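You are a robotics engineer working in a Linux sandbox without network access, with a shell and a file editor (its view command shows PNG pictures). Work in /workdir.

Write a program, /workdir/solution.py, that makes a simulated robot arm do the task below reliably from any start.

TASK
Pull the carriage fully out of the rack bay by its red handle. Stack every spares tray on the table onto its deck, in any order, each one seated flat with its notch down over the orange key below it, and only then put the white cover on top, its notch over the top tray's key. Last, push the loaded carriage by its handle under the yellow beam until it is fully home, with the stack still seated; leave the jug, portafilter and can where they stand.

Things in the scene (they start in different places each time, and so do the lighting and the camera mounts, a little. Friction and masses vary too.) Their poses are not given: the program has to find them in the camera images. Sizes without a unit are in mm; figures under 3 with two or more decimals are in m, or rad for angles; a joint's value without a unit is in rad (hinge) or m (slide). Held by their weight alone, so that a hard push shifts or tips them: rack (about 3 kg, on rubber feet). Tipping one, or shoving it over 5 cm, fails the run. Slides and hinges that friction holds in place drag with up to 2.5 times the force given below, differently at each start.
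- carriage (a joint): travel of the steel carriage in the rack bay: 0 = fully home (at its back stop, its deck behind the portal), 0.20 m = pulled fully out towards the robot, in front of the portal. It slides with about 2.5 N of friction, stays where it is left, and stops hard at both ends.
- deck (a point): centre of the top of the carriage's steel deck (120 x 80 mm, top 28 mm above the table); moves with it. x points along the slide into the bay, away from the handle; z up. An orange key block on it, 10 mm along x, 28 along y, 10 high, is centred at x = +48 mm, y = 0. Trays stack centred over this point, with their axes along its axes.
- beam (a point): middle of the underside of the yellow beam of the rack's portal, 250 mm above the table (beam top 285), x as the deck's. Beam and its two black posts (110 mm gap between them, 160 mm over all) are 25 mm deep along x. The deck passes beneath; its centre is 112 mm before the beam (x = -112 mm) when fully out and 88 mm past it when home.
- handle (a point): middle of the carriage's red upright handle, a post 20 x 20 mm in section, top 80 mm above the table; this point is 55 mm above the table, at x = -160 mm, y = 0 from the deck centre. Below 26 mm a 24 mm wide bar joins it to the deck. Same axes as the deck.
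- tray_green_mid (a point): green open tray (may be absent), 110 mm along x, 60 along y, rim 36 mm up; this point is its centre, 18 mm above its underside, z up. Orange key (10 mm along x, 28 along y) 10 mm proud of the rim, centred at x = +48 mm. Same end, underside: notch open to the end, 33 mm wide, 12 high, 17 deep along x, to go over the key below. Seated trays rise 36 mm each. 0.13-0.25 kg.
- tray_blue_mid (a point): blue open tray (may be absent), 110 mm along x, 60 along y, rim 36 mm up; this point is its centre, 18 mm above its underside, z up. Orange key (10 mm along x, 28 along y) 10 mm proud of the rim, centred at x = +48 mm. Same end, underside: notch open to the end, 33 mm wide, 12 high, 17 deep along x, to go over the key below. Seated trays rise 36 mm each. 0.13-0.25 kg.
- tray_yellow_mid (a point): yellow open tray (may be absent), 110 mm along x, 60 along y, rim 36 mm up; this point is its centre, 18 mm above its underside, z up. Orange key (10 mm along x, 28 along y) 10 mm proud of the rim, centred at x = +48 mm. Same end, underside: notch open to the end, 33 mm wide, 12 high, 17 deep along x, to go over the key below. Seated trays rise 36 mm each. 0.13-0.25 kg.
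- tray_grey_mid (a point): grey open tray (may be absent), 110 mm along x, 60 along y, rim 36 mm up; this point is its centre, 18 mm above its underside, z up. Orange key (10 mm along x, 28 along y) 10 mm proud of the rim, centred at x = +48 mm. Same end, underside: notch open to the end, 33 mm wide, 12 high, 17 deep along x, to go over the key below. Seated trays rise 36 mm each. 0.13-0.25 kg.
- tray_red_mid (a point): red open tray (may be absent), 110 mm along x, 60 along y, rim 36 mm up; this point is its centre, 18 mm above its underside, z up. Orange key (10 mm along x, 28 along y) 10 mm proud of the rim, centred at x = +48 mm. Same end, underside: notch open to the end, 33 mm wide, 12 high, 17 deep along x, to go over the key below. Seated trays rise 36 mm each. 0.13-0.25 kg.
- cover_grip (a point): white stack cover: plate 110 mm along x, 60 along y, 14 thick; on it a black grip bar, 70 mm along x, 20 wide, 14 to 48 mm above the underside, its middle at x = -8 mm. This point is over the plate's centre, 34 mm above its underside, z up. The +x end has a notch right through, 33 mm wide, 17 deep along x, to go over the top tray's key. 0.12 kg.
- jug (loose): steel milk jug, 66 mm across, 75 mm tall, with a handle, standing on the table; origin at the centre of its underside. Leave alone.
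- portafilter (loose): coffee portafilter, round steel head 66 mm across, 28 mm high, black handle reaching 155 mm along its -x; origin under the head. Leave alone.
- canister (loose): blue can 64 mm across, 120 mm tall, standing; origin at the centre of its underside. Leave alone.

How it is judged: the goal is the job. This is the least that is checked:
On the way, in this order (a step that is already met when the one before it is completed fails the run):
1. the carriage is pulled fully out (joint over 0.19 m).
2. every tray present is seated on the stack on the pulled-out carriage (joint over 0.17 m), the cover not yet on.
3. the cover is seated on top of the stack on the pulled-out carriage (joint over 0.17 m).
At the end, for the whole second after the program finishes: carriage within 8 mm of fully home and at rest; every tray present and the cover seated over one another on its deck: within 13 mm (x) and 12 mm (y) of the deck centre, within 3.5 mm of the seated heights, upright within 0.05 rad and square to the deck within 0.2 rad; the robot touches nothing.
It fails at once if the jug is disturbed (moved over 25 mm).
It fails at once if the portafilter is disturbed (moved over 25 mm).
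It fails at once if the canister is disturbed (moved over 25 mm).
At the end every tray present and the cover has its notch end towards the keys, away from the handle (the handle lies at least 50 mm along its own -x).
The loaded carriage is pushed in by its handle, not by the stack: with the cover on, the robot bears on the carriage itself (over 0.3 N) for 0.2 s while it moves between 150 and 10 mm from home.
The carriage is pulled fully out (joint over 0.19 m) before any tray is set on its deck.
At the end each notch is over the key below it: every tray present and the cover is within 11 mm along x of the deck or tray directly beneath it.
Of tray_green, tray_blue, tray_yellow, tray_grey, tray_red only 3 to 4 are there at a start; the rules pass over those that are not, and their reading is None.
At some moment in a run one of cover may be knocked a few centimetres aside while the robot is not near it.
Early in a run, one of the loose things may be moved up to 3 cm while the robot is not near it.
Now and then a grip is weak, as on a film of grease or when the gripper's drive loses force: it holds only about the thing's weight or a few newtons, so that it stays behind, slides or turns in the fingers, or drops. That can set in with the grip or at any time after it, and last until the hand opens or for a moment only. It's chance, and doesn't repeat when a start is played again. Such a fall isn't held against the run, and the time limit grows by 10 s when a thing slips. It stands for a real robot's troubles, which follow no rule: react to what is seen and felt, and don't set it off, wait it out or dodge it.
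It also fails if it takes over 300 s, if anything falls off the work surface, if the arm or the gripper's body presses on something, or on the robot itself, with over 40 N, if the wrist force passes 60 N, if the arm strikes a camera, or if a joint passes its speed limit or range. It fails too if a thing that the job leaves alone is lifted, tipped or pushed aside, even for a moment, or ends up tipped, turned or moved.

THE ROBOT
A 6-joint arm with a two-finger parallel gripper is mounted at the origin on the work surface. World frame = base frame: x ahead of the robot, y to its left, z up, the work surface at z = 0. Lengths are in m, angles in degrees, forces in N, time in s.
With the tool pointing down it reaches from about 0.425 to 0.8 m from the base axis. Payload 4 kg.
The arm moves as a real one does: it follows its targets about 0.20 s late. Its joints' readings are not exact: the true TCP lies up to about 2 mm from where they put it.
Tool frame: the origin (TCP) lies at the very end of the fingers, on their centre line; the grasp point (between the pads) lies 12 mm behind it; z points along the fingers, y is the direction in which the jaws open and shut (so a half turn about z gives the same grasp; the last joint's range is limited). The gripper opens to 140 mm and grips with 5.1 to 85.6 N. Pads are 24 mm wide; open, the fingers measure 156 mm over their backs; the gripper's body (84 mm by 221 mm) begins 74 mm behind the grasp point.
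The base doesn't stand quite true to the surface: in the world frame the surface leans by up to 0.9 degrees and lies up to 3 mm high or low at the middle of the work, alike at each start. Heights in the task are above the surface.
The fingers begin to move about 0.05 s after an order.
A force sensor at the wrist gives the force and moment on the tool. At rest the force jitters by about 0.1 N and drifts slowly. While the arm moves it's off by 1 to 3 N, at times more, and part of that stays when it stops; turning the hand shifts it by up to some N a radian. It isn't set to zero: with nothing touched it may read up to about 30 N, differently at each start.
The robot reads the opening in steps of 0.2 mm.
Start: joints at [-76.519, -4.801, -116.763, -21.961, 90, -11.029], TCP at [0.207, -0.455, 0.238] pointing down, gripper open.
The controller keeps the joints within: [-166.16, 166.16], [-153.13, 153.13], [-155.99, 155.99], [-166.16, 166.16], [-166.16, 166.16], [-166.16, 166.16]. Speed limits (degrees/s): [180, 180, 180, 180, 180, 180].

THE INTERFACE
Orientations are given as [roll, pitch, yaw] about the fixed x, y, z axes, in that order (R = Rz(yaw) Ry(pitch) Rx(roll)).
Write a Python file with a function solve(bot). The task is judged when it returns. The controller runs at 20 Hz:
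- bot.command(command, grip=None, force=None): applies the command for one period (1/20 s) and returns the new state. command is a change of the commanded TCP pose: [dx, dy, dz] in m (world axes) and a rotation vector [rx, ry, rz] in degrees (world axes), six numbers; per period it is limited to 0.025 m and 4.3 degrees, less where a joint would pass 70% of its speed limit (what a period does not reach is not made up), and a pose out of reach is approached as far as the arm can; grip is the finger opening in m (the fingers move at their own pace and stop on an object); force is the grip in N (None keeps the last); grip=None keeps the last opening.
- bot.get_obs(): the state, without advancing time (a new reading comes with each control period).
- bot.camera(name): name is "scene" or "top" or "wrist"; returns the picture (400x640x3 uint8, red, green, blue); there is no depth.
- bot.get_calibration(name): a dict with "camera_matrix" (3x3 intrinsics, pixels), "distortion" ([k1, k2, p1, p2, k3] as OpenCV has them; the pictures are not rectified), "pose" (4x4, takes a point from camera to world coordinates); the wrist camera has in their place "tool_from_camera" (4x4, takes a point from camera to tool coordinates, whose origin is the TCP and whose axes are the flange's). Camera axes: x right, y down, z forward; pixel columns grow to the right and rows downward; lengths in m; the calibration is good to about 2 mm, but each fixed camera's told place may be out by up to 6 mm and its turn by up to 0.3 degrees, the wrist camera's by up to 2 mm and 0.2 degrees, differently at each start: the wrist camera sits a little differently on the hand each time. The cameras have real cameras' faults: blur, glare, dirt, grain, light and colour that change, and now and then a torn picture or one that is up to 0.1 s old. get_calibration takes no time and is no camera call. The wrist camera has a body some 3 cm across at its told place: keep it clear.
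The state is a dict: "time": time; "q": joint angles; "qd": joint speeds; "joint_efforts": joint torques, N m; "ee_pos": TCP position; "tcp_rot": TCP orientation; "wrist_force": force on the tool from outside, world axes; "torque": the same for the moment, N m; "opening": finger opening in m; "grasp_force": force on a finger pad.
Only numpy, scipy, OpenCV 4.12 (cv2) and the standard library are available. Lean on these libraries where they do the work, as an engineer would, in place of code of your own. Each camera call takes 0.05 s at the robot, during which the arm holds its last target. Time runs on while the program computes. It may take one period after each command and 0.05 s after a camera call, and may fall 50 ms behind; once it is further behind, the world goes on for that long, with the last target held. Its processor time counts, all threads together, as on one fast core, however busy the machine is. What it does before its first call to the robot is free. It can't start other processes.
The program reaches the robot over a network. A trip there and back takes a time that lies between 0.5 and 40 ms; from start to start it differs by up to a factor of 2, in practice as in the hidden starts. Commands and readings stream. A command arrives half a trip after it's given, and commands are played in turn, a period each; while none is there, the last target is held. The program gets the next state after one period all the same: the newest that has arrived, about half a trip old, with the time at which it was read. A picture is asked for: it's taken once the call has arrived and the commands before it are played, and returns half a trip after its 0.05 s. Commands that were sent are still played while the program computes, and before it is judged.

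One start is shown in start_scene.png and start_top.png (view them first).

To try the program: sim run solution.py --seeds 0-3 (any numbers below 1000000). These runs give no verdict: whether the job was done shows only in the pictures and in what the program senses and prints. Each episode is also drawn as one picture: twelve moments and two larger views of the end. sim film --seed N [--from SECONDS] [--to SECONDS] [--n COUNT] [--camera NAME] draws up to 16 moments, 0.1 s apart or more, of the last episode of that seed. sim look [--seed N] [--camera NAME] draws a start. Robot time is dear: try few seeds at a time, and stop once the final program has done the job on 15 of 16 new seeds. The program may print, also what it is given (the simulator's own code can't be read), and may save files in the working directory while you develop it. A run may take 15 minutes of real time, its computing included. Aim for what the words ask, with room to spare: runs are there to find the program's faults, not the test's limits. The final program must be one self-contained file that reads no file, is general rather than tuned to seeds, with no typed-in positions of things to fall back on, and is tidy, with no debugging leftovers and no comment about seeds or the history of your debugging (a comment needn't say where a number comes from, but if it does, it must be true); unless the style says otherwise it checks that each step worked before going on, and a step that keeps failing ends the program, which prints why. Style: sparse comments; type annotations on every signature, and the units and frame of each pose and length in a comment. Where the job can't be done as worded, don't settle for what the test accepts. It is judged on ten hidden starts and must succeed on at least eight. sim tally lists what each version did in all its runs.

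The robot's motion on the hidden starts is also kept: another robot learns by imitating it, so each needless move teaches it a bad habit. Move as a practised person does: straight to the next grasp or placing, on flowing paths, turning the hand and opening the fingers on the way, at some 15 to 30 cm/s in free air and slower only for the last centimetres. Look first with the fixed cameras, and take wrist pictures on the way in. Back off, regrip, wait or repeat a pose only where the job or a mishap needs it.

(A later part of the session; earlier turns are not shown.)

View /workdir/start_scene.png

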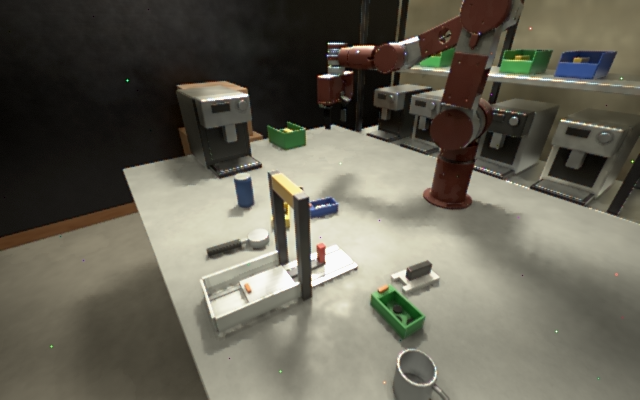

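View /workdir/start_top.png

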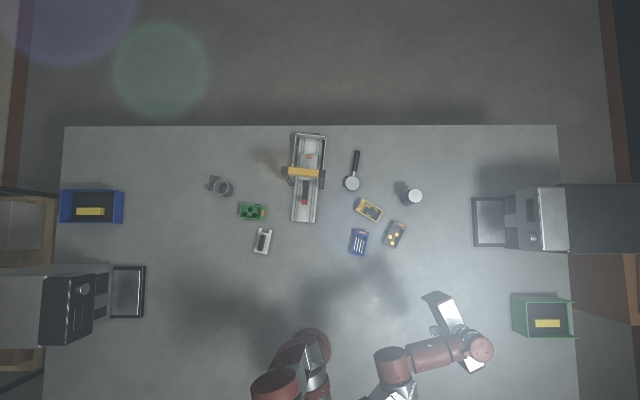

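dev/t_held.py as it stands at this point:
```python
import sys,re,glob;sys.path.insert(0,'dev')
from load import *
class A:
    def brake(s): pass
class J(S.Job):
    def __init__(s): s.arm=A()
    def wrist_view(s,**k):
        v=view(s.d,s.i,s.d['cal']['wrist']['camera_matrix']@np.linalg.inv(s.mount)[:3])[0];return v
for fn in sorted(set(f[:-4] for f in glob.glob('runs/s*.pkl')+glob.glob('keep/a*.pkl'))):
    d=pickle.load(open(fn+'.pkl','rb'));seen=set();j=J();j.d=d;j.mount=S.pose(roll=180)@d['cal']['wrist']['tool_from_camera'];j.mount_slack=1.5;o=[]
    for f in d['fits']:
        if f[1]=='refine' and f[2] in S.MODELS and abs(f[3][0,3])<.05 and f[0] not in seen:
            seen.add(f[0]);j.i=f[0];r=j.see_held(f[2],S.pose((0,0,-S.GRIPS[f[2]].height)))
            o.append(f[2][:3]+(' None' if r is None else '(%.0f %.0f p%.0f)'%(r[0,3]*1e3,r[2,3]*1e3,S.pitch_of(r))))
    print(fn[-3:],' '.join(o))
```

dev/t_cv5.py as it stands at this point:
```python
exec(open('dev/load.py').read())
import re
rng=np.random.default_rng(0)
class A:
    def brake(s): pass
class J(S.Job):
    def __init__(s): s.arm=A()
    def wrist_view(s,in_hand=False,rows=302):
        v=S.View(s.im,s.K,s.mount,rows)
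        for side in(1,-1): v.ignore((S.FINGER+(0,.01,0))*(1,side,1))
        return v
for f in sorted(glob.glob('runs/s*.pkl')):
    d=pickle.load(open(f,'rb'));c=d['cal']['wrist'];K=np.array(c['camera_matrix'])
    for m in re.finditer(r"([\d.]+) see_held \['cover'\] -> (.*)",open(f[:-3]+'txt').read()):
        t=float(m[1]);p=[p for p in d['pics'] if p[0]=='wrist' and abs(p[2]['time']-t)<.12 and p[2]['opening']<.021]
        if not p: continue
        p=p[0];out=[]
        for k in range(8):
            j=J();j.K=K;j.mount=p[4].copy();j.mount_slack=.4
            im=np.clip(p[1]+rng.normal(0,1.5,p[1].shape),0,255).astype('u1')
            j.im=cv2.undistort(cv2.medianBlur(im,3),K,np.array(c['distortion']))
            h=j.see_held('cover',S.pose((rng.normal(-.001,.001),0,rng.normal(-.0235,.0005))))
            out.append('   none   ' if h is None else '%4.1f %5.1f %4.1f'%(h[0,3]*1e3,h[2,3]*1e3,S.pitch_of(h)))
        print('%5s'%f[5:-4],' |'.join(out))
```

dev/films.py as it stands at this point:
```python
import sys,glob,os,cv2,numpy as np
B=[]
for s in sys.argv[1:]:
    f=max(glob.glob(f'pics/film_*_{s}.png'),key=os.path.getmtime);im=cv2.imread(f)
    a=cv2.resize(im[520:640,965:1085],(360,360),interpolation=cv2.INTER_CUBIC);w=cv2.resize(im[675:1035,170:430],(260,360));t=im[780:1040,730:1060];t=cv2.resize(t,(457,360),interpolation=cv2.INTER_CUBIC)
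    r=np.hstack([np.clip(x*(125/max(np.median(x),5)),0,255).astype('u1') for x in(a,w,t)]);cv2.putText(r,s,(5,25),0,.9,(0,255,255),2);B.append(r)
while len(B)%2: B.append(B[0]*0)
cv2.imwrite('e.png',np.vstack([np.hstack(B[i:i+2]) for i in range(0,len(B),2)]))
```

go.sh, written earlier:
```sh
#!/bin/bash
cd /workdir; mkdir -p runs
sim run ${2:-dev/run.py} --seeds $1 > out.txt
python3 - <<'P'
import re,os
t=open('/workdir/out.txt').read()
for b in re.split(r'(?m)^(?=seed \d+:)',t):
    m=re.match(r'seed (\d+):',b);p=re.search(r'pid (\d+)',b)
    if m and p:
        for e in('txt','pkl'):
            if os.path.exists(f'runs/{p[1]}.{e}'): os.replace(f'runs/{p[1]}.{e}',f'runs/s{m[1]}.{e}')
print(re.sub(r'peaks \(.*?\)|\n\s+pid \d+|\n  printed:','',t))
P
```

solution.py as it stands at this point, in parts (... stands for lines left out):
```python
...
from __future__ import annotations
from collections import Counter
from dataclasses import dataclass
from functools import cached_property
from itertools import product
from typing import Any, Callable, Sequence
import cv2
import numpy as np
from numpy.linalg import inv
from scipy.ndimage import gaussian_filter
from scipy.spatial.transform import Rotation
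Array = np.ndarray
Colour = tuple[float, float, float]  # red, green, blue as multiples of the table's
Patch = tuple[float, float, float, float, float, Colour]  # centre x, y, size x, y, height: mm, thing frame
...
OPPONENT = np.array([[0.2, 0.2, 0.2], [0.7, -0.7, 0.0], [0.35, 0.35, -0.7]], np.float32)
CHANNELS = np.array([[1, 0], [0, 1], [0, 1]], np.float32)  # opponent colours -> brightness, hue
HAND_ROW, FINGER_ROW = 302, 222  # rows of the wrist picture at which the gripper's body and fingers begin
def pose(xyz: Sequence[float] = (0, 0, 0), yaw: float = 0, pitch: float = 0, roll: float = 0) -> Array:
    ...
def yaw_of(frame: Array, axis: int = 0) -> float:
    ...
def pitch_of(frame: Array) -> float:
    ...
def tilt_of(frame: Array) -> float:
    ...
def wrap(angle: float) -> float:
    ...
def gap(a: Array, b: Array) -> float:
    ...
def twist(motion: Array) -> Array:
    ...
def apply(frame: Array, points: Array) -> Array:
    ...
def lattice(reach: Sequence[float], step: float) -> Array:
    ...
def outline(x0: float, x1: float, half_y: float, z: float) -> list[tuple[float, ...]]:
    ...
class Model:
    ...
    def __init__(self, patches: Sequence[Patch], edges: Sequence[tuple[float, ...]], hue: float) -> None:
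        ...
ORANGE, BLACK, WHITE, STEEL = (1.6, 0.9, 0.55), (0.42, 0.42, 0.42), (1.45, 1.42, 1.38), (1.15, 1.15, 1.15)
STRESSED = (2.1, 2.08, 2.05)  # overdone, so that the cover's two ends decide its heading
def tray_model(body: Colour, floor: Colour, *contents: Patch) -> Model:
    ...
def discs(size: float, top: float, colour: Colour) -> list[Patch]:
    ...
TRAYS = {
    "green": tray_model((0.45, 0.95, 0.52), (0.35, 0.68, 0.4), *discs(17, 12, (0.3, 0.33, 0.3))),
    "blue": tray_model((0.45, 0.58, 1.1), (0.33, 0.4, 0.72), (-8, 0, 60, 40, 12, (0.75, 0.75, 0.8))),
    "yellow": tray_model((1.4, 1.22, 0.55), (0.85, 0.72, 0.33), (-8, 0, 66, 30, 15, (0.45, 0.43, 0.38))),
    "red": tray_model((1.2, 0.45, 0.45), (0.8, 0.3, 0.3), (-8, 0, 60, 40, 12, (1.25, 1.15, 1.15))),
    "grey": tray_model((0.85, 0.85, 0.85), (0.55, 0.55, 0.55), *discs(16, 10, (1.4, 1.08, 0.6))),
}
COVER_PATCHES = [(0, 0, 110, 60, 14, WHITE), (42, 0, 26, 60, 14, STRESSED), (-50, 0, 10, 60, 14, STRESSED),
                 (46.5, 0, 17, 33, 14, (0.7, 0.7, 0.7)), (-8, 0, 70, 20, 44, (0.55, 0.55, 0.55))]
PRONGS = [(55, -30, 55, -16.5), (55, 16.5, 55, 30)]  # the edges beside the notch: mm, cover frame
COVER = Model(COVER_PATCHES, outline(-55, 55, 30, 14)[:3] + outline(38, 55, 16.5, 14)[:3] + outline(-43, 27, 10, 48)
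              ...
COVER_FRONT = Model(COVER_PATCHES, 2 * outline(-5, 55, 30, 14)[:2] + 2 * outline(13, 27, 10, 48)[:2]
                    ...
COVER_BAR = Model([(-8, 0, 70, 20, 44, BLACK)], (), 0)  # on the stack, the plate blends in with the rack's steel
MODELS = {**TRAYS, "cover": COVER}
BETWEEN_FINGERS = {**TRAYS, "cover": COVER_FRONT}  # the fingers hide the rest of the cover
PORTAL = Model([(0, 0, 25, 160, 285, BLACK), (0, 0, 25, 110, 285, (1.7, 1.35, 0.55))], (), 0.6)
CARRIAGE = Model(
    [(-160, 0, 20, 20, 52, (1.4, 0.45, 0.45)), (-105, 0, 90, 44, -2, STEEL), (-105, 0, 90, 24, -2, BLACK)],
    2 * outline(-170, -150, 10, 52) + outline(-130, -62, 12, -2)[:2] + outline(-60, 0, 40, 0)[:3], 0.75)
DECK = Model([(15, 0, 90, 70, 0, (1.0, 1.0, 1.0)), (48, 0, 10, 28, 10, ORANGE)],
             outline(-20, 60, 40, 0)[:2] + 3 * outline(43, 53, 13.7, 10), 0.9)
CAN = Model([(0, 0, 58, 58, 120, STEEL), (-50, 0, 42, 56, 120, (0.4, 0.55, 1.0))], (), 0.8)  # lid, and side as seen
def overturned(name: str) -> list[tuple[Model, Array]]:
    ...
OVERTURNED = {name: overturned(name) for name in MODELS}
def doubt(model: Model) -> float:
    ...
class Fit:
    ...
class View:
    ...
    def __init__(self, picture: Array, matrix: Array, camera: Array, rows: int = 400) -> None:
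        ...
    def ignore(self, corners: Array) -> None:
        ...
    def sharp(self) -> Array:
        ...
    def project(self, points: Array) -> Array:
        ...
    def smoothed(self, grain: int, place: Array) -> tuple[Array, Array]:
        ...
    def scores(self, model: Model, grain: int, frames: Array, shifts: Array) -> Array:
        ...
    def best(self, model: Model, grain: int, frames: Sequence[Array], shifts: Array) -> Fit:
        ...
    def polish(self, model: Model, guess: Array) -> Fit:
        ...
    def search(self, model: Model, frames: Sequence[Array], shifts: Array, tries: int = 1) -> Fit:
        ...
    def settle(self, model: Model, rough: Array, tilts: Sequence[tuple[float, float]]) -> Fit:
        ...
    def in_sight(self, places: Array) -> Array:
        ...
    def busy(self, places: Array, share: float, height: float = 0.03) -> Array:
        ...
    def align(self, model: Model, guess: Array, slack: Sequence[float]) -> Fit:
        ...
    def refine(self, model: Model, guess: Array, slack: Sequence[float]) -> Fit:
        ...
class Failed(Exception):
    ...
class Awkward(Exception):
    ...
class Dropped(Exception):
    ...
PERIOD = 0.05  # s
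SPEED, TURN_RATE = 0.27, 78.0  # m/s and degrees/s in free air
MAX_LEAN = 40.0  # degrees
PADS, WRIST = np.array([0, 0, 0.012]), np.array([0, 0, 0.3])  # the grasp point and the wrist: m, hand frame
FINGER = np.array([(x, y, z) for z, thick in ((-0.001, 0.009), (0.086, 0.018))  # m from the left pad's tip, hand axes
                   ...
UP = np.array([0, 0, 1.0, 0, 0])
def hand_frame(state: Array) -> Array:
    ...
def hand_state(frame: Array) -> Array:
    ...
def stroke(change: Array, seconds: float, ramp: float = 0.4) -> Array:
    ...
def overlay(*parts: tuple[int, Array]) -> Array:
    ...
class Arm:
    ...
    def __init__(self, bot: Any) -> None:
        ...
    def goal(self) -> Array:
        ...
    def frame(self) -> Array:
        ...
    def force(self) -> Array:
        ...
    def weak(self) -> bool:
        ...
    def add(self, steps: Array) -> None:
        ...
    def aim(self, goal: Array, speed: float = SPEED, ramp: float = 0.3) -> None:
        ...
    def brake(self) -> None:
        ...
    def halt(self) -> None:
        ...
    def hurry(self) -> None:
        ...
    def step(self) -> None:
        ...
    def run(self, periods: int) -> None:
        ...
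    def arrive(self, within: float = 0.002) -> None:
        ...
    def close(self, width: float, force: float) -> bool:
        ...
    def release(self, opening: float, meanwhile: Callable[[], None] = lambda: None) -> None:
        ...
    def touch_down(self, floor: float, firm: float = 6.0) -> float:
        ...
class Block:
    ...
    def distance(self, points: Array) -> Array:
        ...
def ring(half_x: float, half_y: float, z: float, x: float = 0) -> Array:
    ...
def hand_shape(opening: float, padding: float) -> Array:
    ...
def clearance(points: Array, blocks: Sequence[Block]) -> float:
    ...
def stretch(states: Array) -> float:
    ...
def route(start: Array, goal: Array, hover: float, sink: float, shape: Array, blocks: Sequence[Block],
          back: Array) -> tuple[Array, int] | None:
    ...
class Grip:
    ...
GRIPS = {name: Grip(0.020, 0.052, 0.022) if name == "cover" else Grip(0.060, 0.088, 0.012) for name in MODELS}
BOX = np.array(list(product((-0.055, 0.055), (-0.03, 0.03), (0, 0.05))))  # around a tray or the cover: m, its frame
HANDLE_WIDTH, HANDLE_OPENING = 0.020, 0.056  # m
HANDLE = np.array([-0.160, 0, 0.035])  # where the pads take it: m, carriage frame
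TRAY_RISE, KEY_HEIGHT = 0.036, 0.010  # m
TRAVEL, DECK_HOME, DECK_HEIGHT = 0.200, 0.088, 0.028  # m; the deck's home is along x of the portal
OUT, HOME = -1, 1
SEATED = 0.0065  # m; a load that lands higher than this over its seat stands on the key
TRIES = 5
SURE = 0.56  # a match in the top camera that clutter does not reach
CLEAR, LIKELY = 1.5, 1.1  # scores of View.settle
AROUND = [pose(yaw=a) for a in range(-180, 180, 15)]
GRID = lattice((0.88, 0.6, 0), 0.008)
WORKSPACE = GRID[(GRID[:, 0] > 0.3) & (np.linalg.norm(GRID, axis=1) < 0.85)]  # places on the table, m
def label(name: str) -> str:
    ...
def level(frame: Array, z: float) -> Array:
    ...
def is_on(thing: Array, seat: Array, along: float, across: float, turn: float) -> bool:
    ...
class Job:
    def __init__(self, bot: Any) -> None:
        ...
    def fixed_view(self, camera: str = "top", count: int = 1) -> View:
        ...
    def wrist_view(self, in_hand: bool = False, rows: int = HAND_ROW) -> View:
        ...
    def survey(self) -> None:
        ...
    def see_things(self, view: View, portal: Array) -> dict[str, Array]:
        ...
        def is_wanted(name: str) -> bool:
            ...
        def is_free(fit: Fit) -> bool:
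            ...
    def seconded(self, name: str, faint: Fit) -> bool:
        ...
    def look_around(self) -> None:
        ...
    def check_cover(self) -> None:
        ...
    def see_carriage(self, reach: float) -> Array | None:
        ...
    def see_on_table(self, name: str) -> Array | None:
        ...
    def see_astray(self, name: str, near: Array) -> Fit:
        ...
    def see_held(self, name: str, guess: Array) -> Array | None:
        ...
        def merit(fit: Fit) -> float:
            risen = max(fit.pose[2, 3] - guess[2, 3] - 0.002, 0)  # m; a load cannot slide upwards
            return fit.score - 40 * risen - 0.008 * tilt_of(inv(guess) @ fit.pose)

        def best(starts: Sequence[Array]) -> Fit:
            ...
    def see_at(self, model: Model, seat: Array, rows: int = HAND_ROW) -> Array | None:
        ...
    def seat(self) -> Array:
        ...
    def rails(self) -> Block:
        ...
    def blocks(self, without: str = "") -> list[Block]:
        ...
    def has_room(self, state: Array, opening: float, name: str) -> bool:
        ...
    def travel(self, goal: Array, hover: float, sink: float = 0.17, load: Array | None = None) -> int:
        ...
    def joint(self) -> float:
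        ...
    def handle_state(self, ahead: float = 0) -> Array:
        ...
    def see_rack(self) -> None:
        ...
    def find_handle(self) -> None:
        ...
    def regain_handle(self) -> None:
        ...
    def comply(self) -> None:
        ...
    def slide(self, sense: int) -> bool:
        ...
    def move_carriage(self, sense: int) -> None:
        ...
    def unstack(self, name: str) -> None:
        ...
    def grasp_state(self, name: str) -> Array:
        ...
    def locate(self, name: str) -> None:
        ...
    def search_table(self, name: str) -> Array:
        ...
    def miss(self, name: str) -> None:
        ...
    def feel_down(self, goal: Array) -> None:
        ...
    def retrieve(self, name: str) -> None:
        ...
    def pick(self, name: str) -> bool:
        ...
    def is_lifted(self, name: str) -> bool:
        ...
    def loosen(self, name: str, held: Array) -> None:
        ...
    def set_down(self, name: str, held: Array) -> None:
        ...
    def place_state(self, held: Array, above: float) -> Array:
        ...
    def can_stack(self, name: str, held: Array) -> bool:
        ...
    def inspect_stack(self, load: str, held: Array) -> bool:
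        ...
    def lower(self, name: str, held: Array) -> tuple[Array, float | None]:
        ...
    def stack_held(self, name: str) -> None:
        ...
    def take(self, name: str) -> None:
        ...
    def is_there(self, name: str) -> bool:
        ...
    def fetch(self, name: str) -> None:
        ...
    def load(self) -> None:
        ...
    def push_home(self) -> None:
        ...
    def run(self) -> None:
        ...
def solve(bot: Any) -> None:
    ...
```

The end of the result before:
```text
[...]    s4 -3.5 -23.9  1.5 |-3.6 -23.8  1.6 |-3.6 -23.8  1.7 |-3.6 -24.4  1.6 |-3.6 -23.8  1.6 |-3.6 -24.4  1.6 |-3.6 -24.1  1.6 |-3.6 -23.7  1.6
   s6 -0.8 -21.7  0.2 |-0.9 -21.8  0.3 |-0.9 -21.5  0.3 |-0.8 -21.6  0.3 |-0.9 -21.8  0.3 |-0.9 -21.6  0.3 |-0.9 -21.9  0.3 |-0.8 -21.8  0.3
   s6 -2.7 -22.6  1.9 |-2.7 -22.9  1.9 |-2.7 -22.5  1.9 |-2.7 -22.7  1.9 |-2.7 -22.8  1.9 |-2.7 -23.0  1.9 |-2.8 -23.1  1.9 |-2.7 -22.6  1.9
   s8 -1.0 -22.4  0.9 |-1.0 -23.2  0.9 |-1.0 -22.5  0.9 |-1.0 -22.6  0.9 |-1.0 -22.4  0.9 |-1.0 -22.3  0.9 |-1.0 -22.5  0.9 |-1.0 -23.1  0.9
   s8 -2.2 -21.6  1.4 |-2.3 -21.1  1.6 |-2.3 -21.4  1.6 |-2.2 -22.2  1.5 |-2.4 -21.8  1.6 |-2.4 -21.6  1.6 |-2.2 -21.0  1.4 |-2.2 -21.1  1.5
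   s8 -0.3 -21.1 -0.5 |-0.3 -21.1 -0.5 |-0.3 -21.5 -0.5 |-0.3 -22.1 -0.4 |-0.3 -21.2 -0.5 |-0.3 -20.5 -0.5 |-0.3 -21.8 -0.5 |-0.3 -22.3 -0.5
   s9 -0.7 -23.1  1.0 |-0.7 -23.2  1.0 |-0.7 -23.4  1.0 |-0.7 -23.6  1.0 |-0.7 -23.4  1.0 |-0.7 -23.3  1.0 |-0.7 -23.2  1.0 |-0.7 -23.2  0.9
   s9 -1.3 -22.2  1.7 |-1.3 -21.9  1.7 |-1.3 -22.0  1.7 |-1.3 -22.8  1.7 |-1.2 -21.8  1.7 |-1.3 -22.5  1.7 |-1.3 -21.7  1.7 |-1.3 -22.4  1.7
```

```bash
cd /workdir && python3 dev/t_held.py > /tmp/h0.txt; python3 - <<'E'
s=open('solution.py').read()
a='''            return fit.score - 40 * risen - 0.008 * tilt_of(inv(guess) @ fit.pose)
'''
b='''            aside = max(abs(apply(fit.pose @ inv(guess), PADS)[0]) - 0.004, 0)  # m; and hardly along itself
            return fit.score - 40 * risen - 25 * aside - 0.008 * tilt_of(inv(guess) @ fit.pose)
'''
assert s.count(a)==1
open('solution.py','w').write(s.replace(a,b))
E
python3 dev/t_held.py > /tmp/h1.txt; diff /tmp/h0.txt /tmp/h1.txt; cat /tmp/h1.txt | grep -i "p[5-9]\|p1[0-9]\|none"; python3 dev/t_cv5.py | grep "s1 \|s23\|s30\|s223"
```

```text
1c1
< a20 gre(-1 -11 p1) gre(-0 -11 p-0) yel(3 -10 p-4) yel(0 -12 p-0) yel(1 -12 p-1) gre(1 -27 p3) gre(-6 -27 p2) yel(1 -12 p-1) red(1 -13 p0) cov(-0 -22 p1)
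---
> a20 gre(-1 -11 p1) gre(-0 -11 p-0) yel(3 -10 p-4) yel(0 -12 p-0) yel(1 -12 p-1) gre(1 -27 p3) gre(1 -26 p2) yel(1 -12 p-1) red(1 -13 p0) cov(-0 -22 p1)
a21 yel(0 -11 p1) yel(1 -11 p0) gre None gre None gre(-0 -11 p-1) gre(-1 -11 p0) red(-0 -13 p0) cov(-2 -22 p1)
a23 gre(8 -11 p1) yel None yel(-0 -11 p0) yel(-1 -12 p0) red(1 -13 p-1) red(-3 -29 p1)
s21 yel(0 -11 p1) yel(1 -11 p0) gre None gre None gre(-0 -11 p-1) gre(-1 -11 p0) red(-0 -13 p0) cov(-2 -22 p1)
s22 red(-1 -12 p1) red(-1 -12 p1) gre None gre(1 -10 p-2) gre(0 -10 p-0) blu(-1 -13 p1) blu(-4 -26 p2) gre(-0 -19 p3) gre(-0 -19 p4) cov(-2 -23 p1)
   s1 -1.1 -23.6  1.6 |-1.1 -23.5  1.6 |-1.1 -23.4  1.7 |-1.1 -23.7  1.6 |-1.1 -23.6  1.7 |-1.0 -23.3  1.5 |-1.1 -23.4  1.6 |-1.1 -23.5  1.6
   s1  3.7 -24.1 -3.2 | 3.7 -24.3 -3.2 | 3.7 -24.7 -3.2 |   none    | 3.7 -24.0 -3.2 | 3.6 -24.1 -3.1 | 1.5 -22.5  0.0 | 3.6 -23.7 -3.1
 s223 -1.2 -22.0  3.4 |-1.2 -21.2  3.4 |-1.2 -21.9  3.4 |-1.3 -21.5  3.4 |-2.4 -23.2  2.0 |-1.2 -20.2  3.4 |-1.2 -22.1  3.4 |-1.2 -21.5  3.4
  s23  2.7 -22.8  0.5 | 2.7 -22.2  0.5 | 2.7 -22.5  0.5 | 2.7 -22.0  0.5 | 2.7 -22.7  0.5 | 2.7 -22.4  0.5 | 2.7 -22.1  0.6 | 2.7 -22.3  0.5
  s30 -1.6 -24.4 -0.0 |-1.6 -22.7  0.8 |   none    |-1.7 -23.6  0.3 |   none    |-1.8 -24.5  0.2 |-1.6 -24.1 -0.0 |-1.7 -24.3  0.1
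```

```bash
cd /workdir && awk 'length>120' solution.py; md5sum solution.py; sim run solution.py --seeds 224-227 | grep -v "drawn\|printed" | sed 's/peaks (.*limit)//' && python3 dev/films.py 224 225 226 227
```

View /workdir/e.png

```text
8dd1b0fbe9b388dd357bf76377c053cf  solution.py
seed 224: ran (44.89 s, 0.78 s of it while the program computed)
  : {'wrist_N': 26.49, 'joint_speed': 0.48}
    done: green, yellow, red, grey, cover stacked and the carriage home
seed 225: ran (40.22 s, 1.06 s of it while the program computed)
  : {'wrist_N': 19.66, 'joint_speed': 0.55}
    done: grey, blue, yellow, cover stacked and the carriage home
seed 226: ran (44.22 s, 1.1 s of it while the program computed)
  : {'wrist_N': 21.35, 'joint_speed': 0.43}
    the grip on the cover is not sound
    the cover landed 10 mm too high
    done: blue, yellow, green, cover stacked and the carriage home
seed 227: ran (37.68 s, 0.99 s of it while the program computed)
  : {'wrist_N': 26.52, 'joint_speed': 0.4}
    done: blue, yellow, grey, cover stacked and the carriage home
4 run
```

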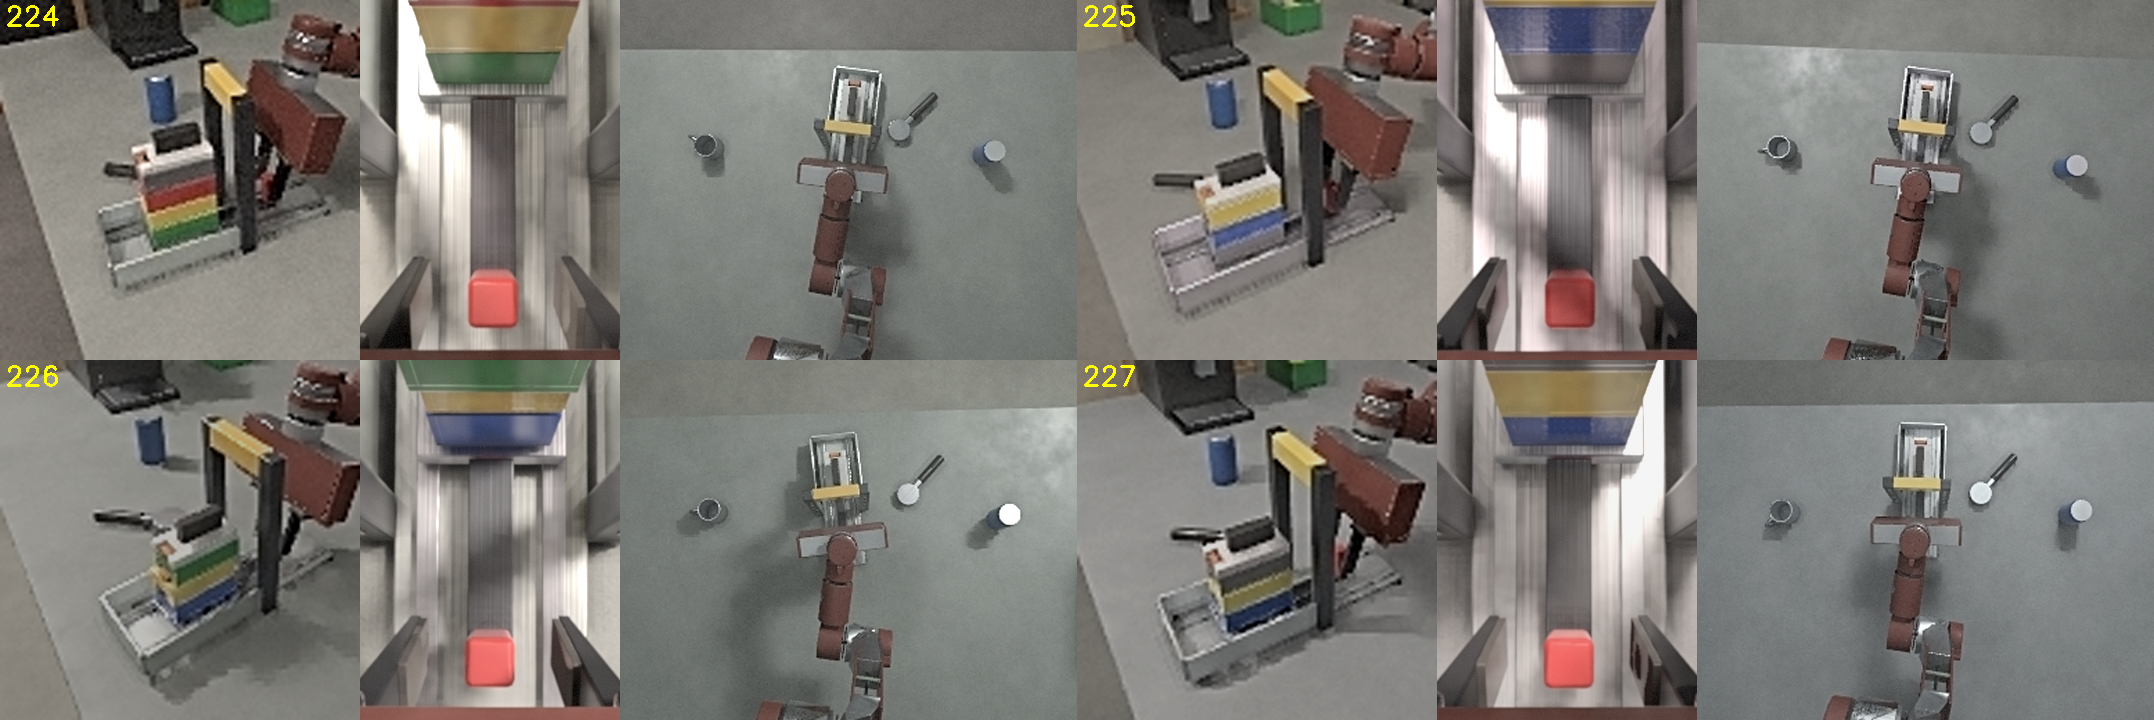

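```bash
cd /workdir && sim film --seed 226 --from 21 --to 30 --n 16 --camera wrist; sim film --seed 226 --from 43.9 --to 44.2 --n 1 --camera wrist;  sim film --seed 226 --from 30 --to 39 --n 16 --camera wrist
```

```text
picture: /workdir/pics/part_8_226.png
picture: /workdir/pics/part_9_226.png
picture: /workdir/pics/part_10_226.png
```

View /workdir/pics/part_8_226.png

View /workdir/pics/part_9_226.png

View /workdir/pics/part_10_226.png

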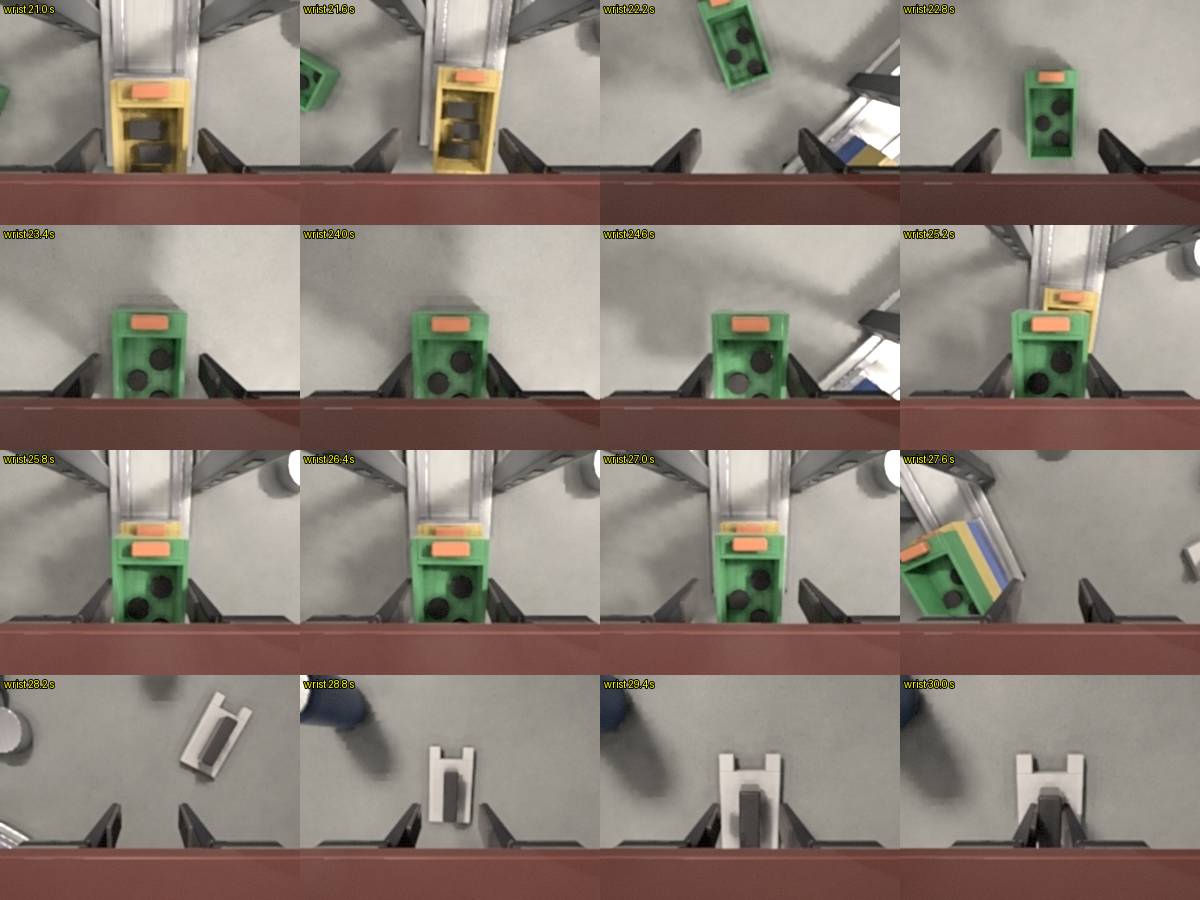

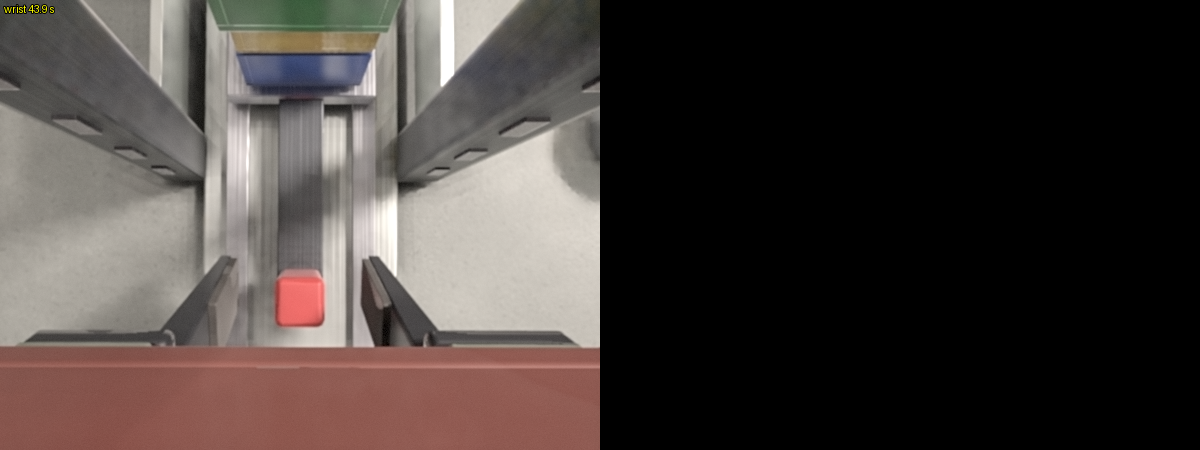

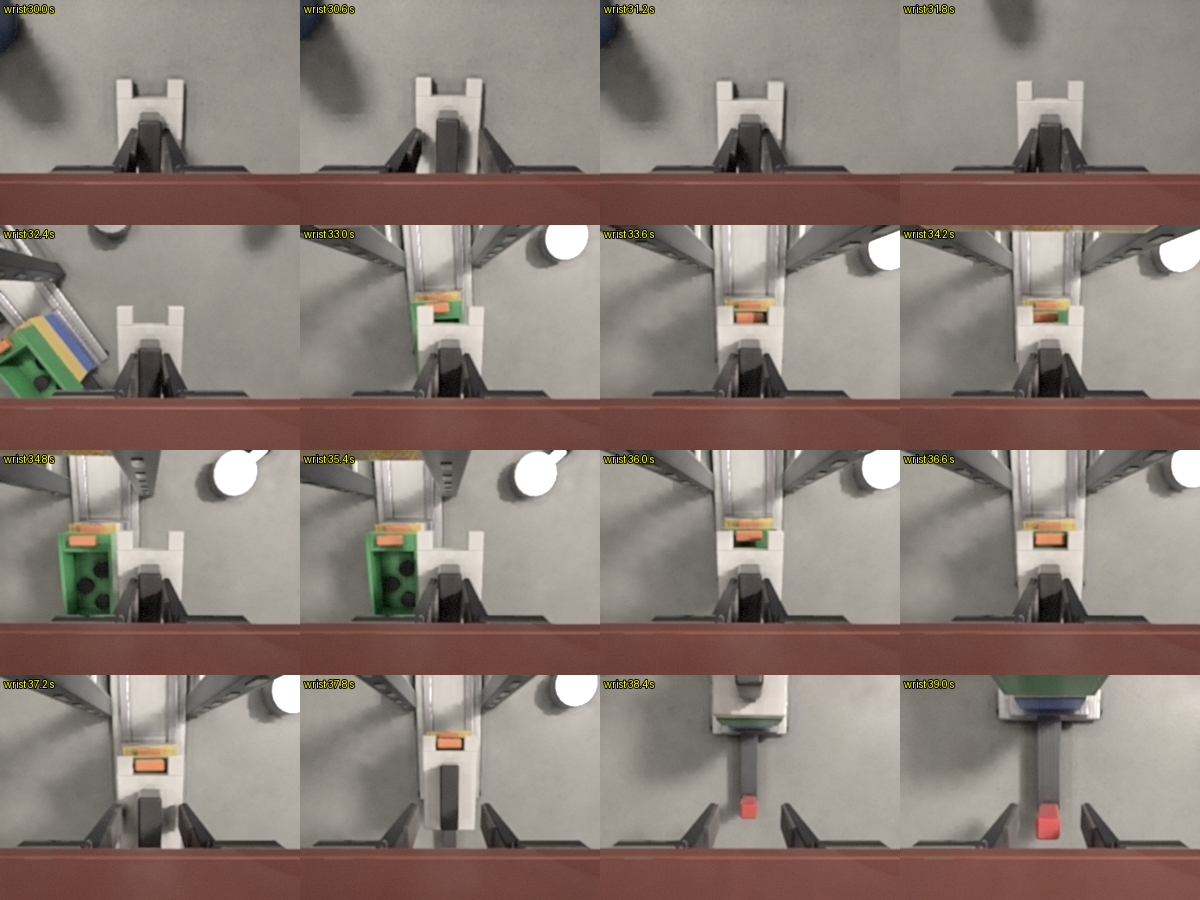

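```bash
cd /workdir && dev/go.sh 226; grep -v "search \['c\|settle" runs/s226.txt | cut -c1-200 | sed -n 22,90p; sed -n 285,330p solution.py
```

```text
seed 226: ran (40.5 s, 0.94 s of it while the program computed)
  : {'wrist_N': 21.36, 'joint_speed': 0.44}
    38.7 done: blue, yellow, green, cover stacked and the carriage home
seed 226 drawn, picture: /workdir/pics/film_99_226.png
1 run

  8.22 look_around [] -> None
  8.38     pic6 refine ['carriage'] [0.58] (592.9 12.0 27.7 | r-0.2 p-0.4 y4.93) 0.015s
  8.38 see_carriage [] -> (592.9 12.0 28.0 | r0.0 p0.0 y4.93)
  8.38 slide ['-1'] -> True deck (592.7 12.1 28.0 | r0.0 p0.0 y5.42) j 0.2000 mount 0.36
  8.38 move_carriage ['-1'] -> None
  8.38 travel [] -> 40
 10.62     pic7 search ['blue'] [0.84] (483.2 378.6 0.0 | r0.0 p0.0 y53.40) 0.019s
 10.62     pic7 refine ['blue'] [0.79] (483.2 378.3 -1.2 | r0.2 p-0.3 y53.95) 0.012s
 10.62 see_on_table ['blue'] -> (483.2 378.3 0.0 | r0.0 p0.0 y53.95)
 11.82 pick ['blue'] -> True
 11.82 travel [] -> 38
 13.77 see_held ['blue'] -> (-0.9 0.0 -14.6 | r0.0 p0.4 y-0.05)
 14.81 lower ['blue'] -> (-0.9 0.0 -14.6 | r0.0 p0.4 y-0.05), 0.0000 seat (590.7 11.9 28.0 | r0.0 p0.0 y5.42) hand (592.4 12.0 42.7 | r-0.0 p-0.0 y5.42)
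 14.86     pic9 search ['yellow'] [0.79] (609.2 -256.4 0.0 | r0.0 p0.0 y61.30) 0.008s
 14.86     pic9 search ['green'] [0.84] (602.2 245.6 0.0 | r0.0 p0.0 y67.00) 0.004s
 14.86 look_around [] -> None
 15.00     pic10 search ['blue'] [0.75] (592.7 11.9 28.0 | r0.0 p0.0 y5.42) 0.004s
 15.00     pic10 refine ['blue'] [0.89] (592.2 12.1 28.0 | r0.1 p0.8 y5.47) 0.012s
 15.00     pic10 refine ['blue'] [0.89] (592.3 12.1 28.0 | r0.1 p0.7 y5.47) 0.012s
 15.00 see_at [] -> (592.2 12.1 28.0 | r0.1 p0.8 y5.47)
 15.00 stack_held ['blue'] -> None
 15.00 take ['blue'] -> None
 15.00 fetch ['blue'] -> None
 15.00 travel [] -> 29
 16.70     pic11 search ['yellow'] [0.83] (610.2 -255.4 0.0 | r0.0 p0.0 y58.60) 0.015s
 16.70     pic11 refine ['yellow'] [0.81] (610.3 -255.0 -1.5 | r-0.0 p-0.4 y57.75) 0.015s
 16.70 see_on_table ['yellow'] -> (610.3 -255.0 0.0 | r0.0 p0.0 y57.75)
 17.90 pick ['yellow'] -> True
 17.90 travel [] -> 29
 19.40 see_held ['yellow'] -> (-1.1 0.0 -14.2 | r0.1 p0.8 y-0.01)
 20.59 lower ['yellow'] -> (-1.1 0.0 -14.2 | r0.1 p0.8 y-0.01), -0.0008 seat (590.7 11.9 64.0 | r0.0 p0.0 y5.42) hand (593.3 11.9 77.4 | r-0.1 p-0.2 y5.42)
 20.64     pic13 search ['green'] [0.84] (602.2 245.6 0.0 | r0.0 p0.0 y67.00) 0.008s
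 20.64 look_around [] -> None
 20.78     pic14 search ['yellow'] [0.74] (592.7 11.9 64.0 | r0.0 p0.0 y5.42) 0.004s
 20.78     pic14 refine ['yellow'] [0.89] (592.0 11.8 63.1 | r0.0 p1.5 y5.50) 0.012s
 20.78     pic14 refine ['yellow'] [0.89] (592.1 11.8 63.0 | r0.0 p1.4 y5.51) 0.008s
 20.78 see_at [] -> (592.0 11.8 63.1 | r0.0 p1.5 y5.50)
 20.78 stack_held ['yellow'] -> None
 20.78 take ['yellow'] -> None
 20.78 fetch ['yellow'] -> None
 20.78 travel [] -> 29
 22.48     pic15 search ['green'] [0.90] (604.2 248.6 0.0 | r0.0 p0.0 y67.00) 0.016s
 22.48     pic15 refine ['green'] [0.90] (604.3 249.1 -3.1 | r0.3 p0.0 y66.62) 0.012s
 22.48 see_on_table ['green'] -> (604.3 249.1 0.0 | r0.0 p0.0 y66.62)
 23.73 pick ['green'] -> True
 23.73 travel [] -> 27
 25.12 see_held ['green'] -> (-0.4 0.0 -16.8 | r0.1 p2.1 y-0.13)
 25.93 lower ['green'] -> (-0.4 0.0 -16.8 | r0.1 p2.1 y-0.13), 0.0042 seat (590.7 11.9 99.5 | r0.0 p0.0 y5.42) hand (591.8 12.1 120.5 | r-0.0 p-0.0 y5.44)
 25.98 look_around [] -> None
 26.12     pic18 search ['green'] [0.76] (592.7 10.9 99.5 | r0.0 p0.0 y5.42) 0.004s
 26.12     pic18 refine ['green'] [0.89] (592.4 11.9 99.5 | r0.3 p0.8 y5.21) 0.012s
 26.12     pic18 refine ['green'] [0.89] (592.4 11.9 99.5 | r0.2 p0.7 y5.22) 0.012s
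 26.12 see_at [] -> (592.4 11.9 99.5 | r0.3 p0.8 y5.21)
 26.12 stack_held ['green'] -> None
 26.12 take ['green'] -> None
 26.12 fetch ['green'] -> None
 26.12 travel [] -> 39
 28.31     pic19 refine ['cover'] [0.79] (488.8 -374.8 -5.2 | r0.3 p0.0 y-78.39) 0.017s
 28.31 see_on_table ['cover'] -> (488.8 -374.8 0.0 | r0.0 p0.0 y-78.39)
 29.50 pick ['cover'] -> True
 29.50 travel [] -> 39
 31.50 see_held ['cover'] -> (-5.2 0.0 -23.5 | r0.1 p0.4 y0.01)
 32.85 lower ['cover'] -> (-5.2 0.0 -23.5 | r0.1 p0.4 y0.01), -0.0028 seat (590.7 11.9 138.0 | r0.0 p0.0 y5.42) hand (597.2 12.4 158.7 | r-0.0 p-0.2 y5.43)
 32.90 look_around [] -> None
 33.05     pic22 refine ['cover'] [0.69] (592.5 11.5 135.8 | r-0.2 p0.9 y5.20) 0.011s
 33.05     pic22 refine ['cover'] [0.71] (592.5 11.6 135.8 | r-0.2 p0.9 y5.10) 0.012s
 33.05 see_at [] -> (592.5 11.5 135.8 | r-0.2 p0.9 y5.20)
 33.05 stack_held ['cover'] -> None
 33.05 take ['cover'] -> None
        detail = np.linalg.norm(fine - cv2.GaussianBlur(fine, (0, 0), 4), axis=2)
        rays = apply(projection, places + (0, 0, height))
        pixels = (rays[:, None, :2] / rays[:, None, 2:]).astype(np.float32)
        value = cv2.remap(cv2.GaussianBlur(detail, (0, 0), 4), pixels, None, cv2.INTER_LINEAR).ravel()
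        return places[value >= np.quantile(value, 1 - share)]

    def align(self, model: Model, guess: Array, slack: Sequence[float]) -> Fit:
        """Fit the model's edges. slack: expected error along (mm) and about (degrees) the thing's axes.

        The score is the share of the edge pieces in sight that end up on an edge of the picture.
        """
        frame, total = guess, np.zeros(6)
        unit = np.array([1e-3] * 3 + [np.pi / 180] * 3) * slack
        across = np.arange(-9, 9.1, 0.5)  # pixels
        image = self.sharp
        for widths in ((3, 3, 2.2, 2.2, 1.6, 1.6), (1.6, 1.2, 1.2, 1, 1)):
            pixels = self.project(apply(frame, model.edges))
            seen = ((pixels > 4) & (pixels < np.array(image.shape[1::-1]) - 5)).all((1, 2))
            if seen.sum() < 8:
                return Fit(guess, 0.0)
            pixels, middles = pixels[seen], model.edges[seen, 3]
            normals = (pixels[:, -1] - pixels[:, 0]) @ [[0, 1], [-1, 0]]
            normals /= np.linalg.norm(normals, axis=1, keepdims=True)
            grid = (pixels[:, :, None] + across[:, None] * normals[:, None, None]).astype(np.float32)
            lines = cv2.remap(image, grid.reshape(-1, len(across), 2), None, cv2.INTER_LINEAR,
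                              borderMode=cv2.BORDER_REPLICATE).reshape(len(pixels), 7, -1, 3).mean(1)
            slope = np.linalg.norm(np.gradient(lines, axis=1), axis=2) ** 2
            slope /= slope.max(1, keepdims=True) * 0.3 + slope + 0.3 * np.median(slope.max(1)) + 1e-9
            slope **= 2
            nudged = [self.project(apply(frame @ twist(u), middles)) for u in np.diag(unit * 1e-3)]
            jacobian = np.einsum("kni,ni->nk", np.array(nudged) - pixels[:, 3], normals) * 1e3
            step = np.zeros(6)
            for width in widths:
                for _ in range(2):
                    near = slope * np.exp(-0.5 * ((across - (jacobian @ step)[:, None]) / width) ** 2)
                    mass = near.sum(1)
                    weight = 4 * mass / (mass + 0.4)
                    offset = near @ across / (mass + 1e-9)
                    step = np.linalg.solve(jacobian.T * weight @ jacobian + np.eye(6),
                                           jacobian.T * weight @ offset - total)
            frame, total = frame @ twist(step * unit), total + step
        return Fit(frame, float(np.mean((mass > 0.25) & (abs(offset - jacobian @ step) < 0.5))))

    def refine(self, model: Model, guess: Array, slack: Sequence[float]) -> Fit:
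        """The best edge fit from a few starts around the guess."""
        starts = [(0, 0, 0), (0.002, 0, 0), (-0.002, 0, 0), (0, 0.0015, 0), (0, -0.0015, 0)]  # m, thing frame
```

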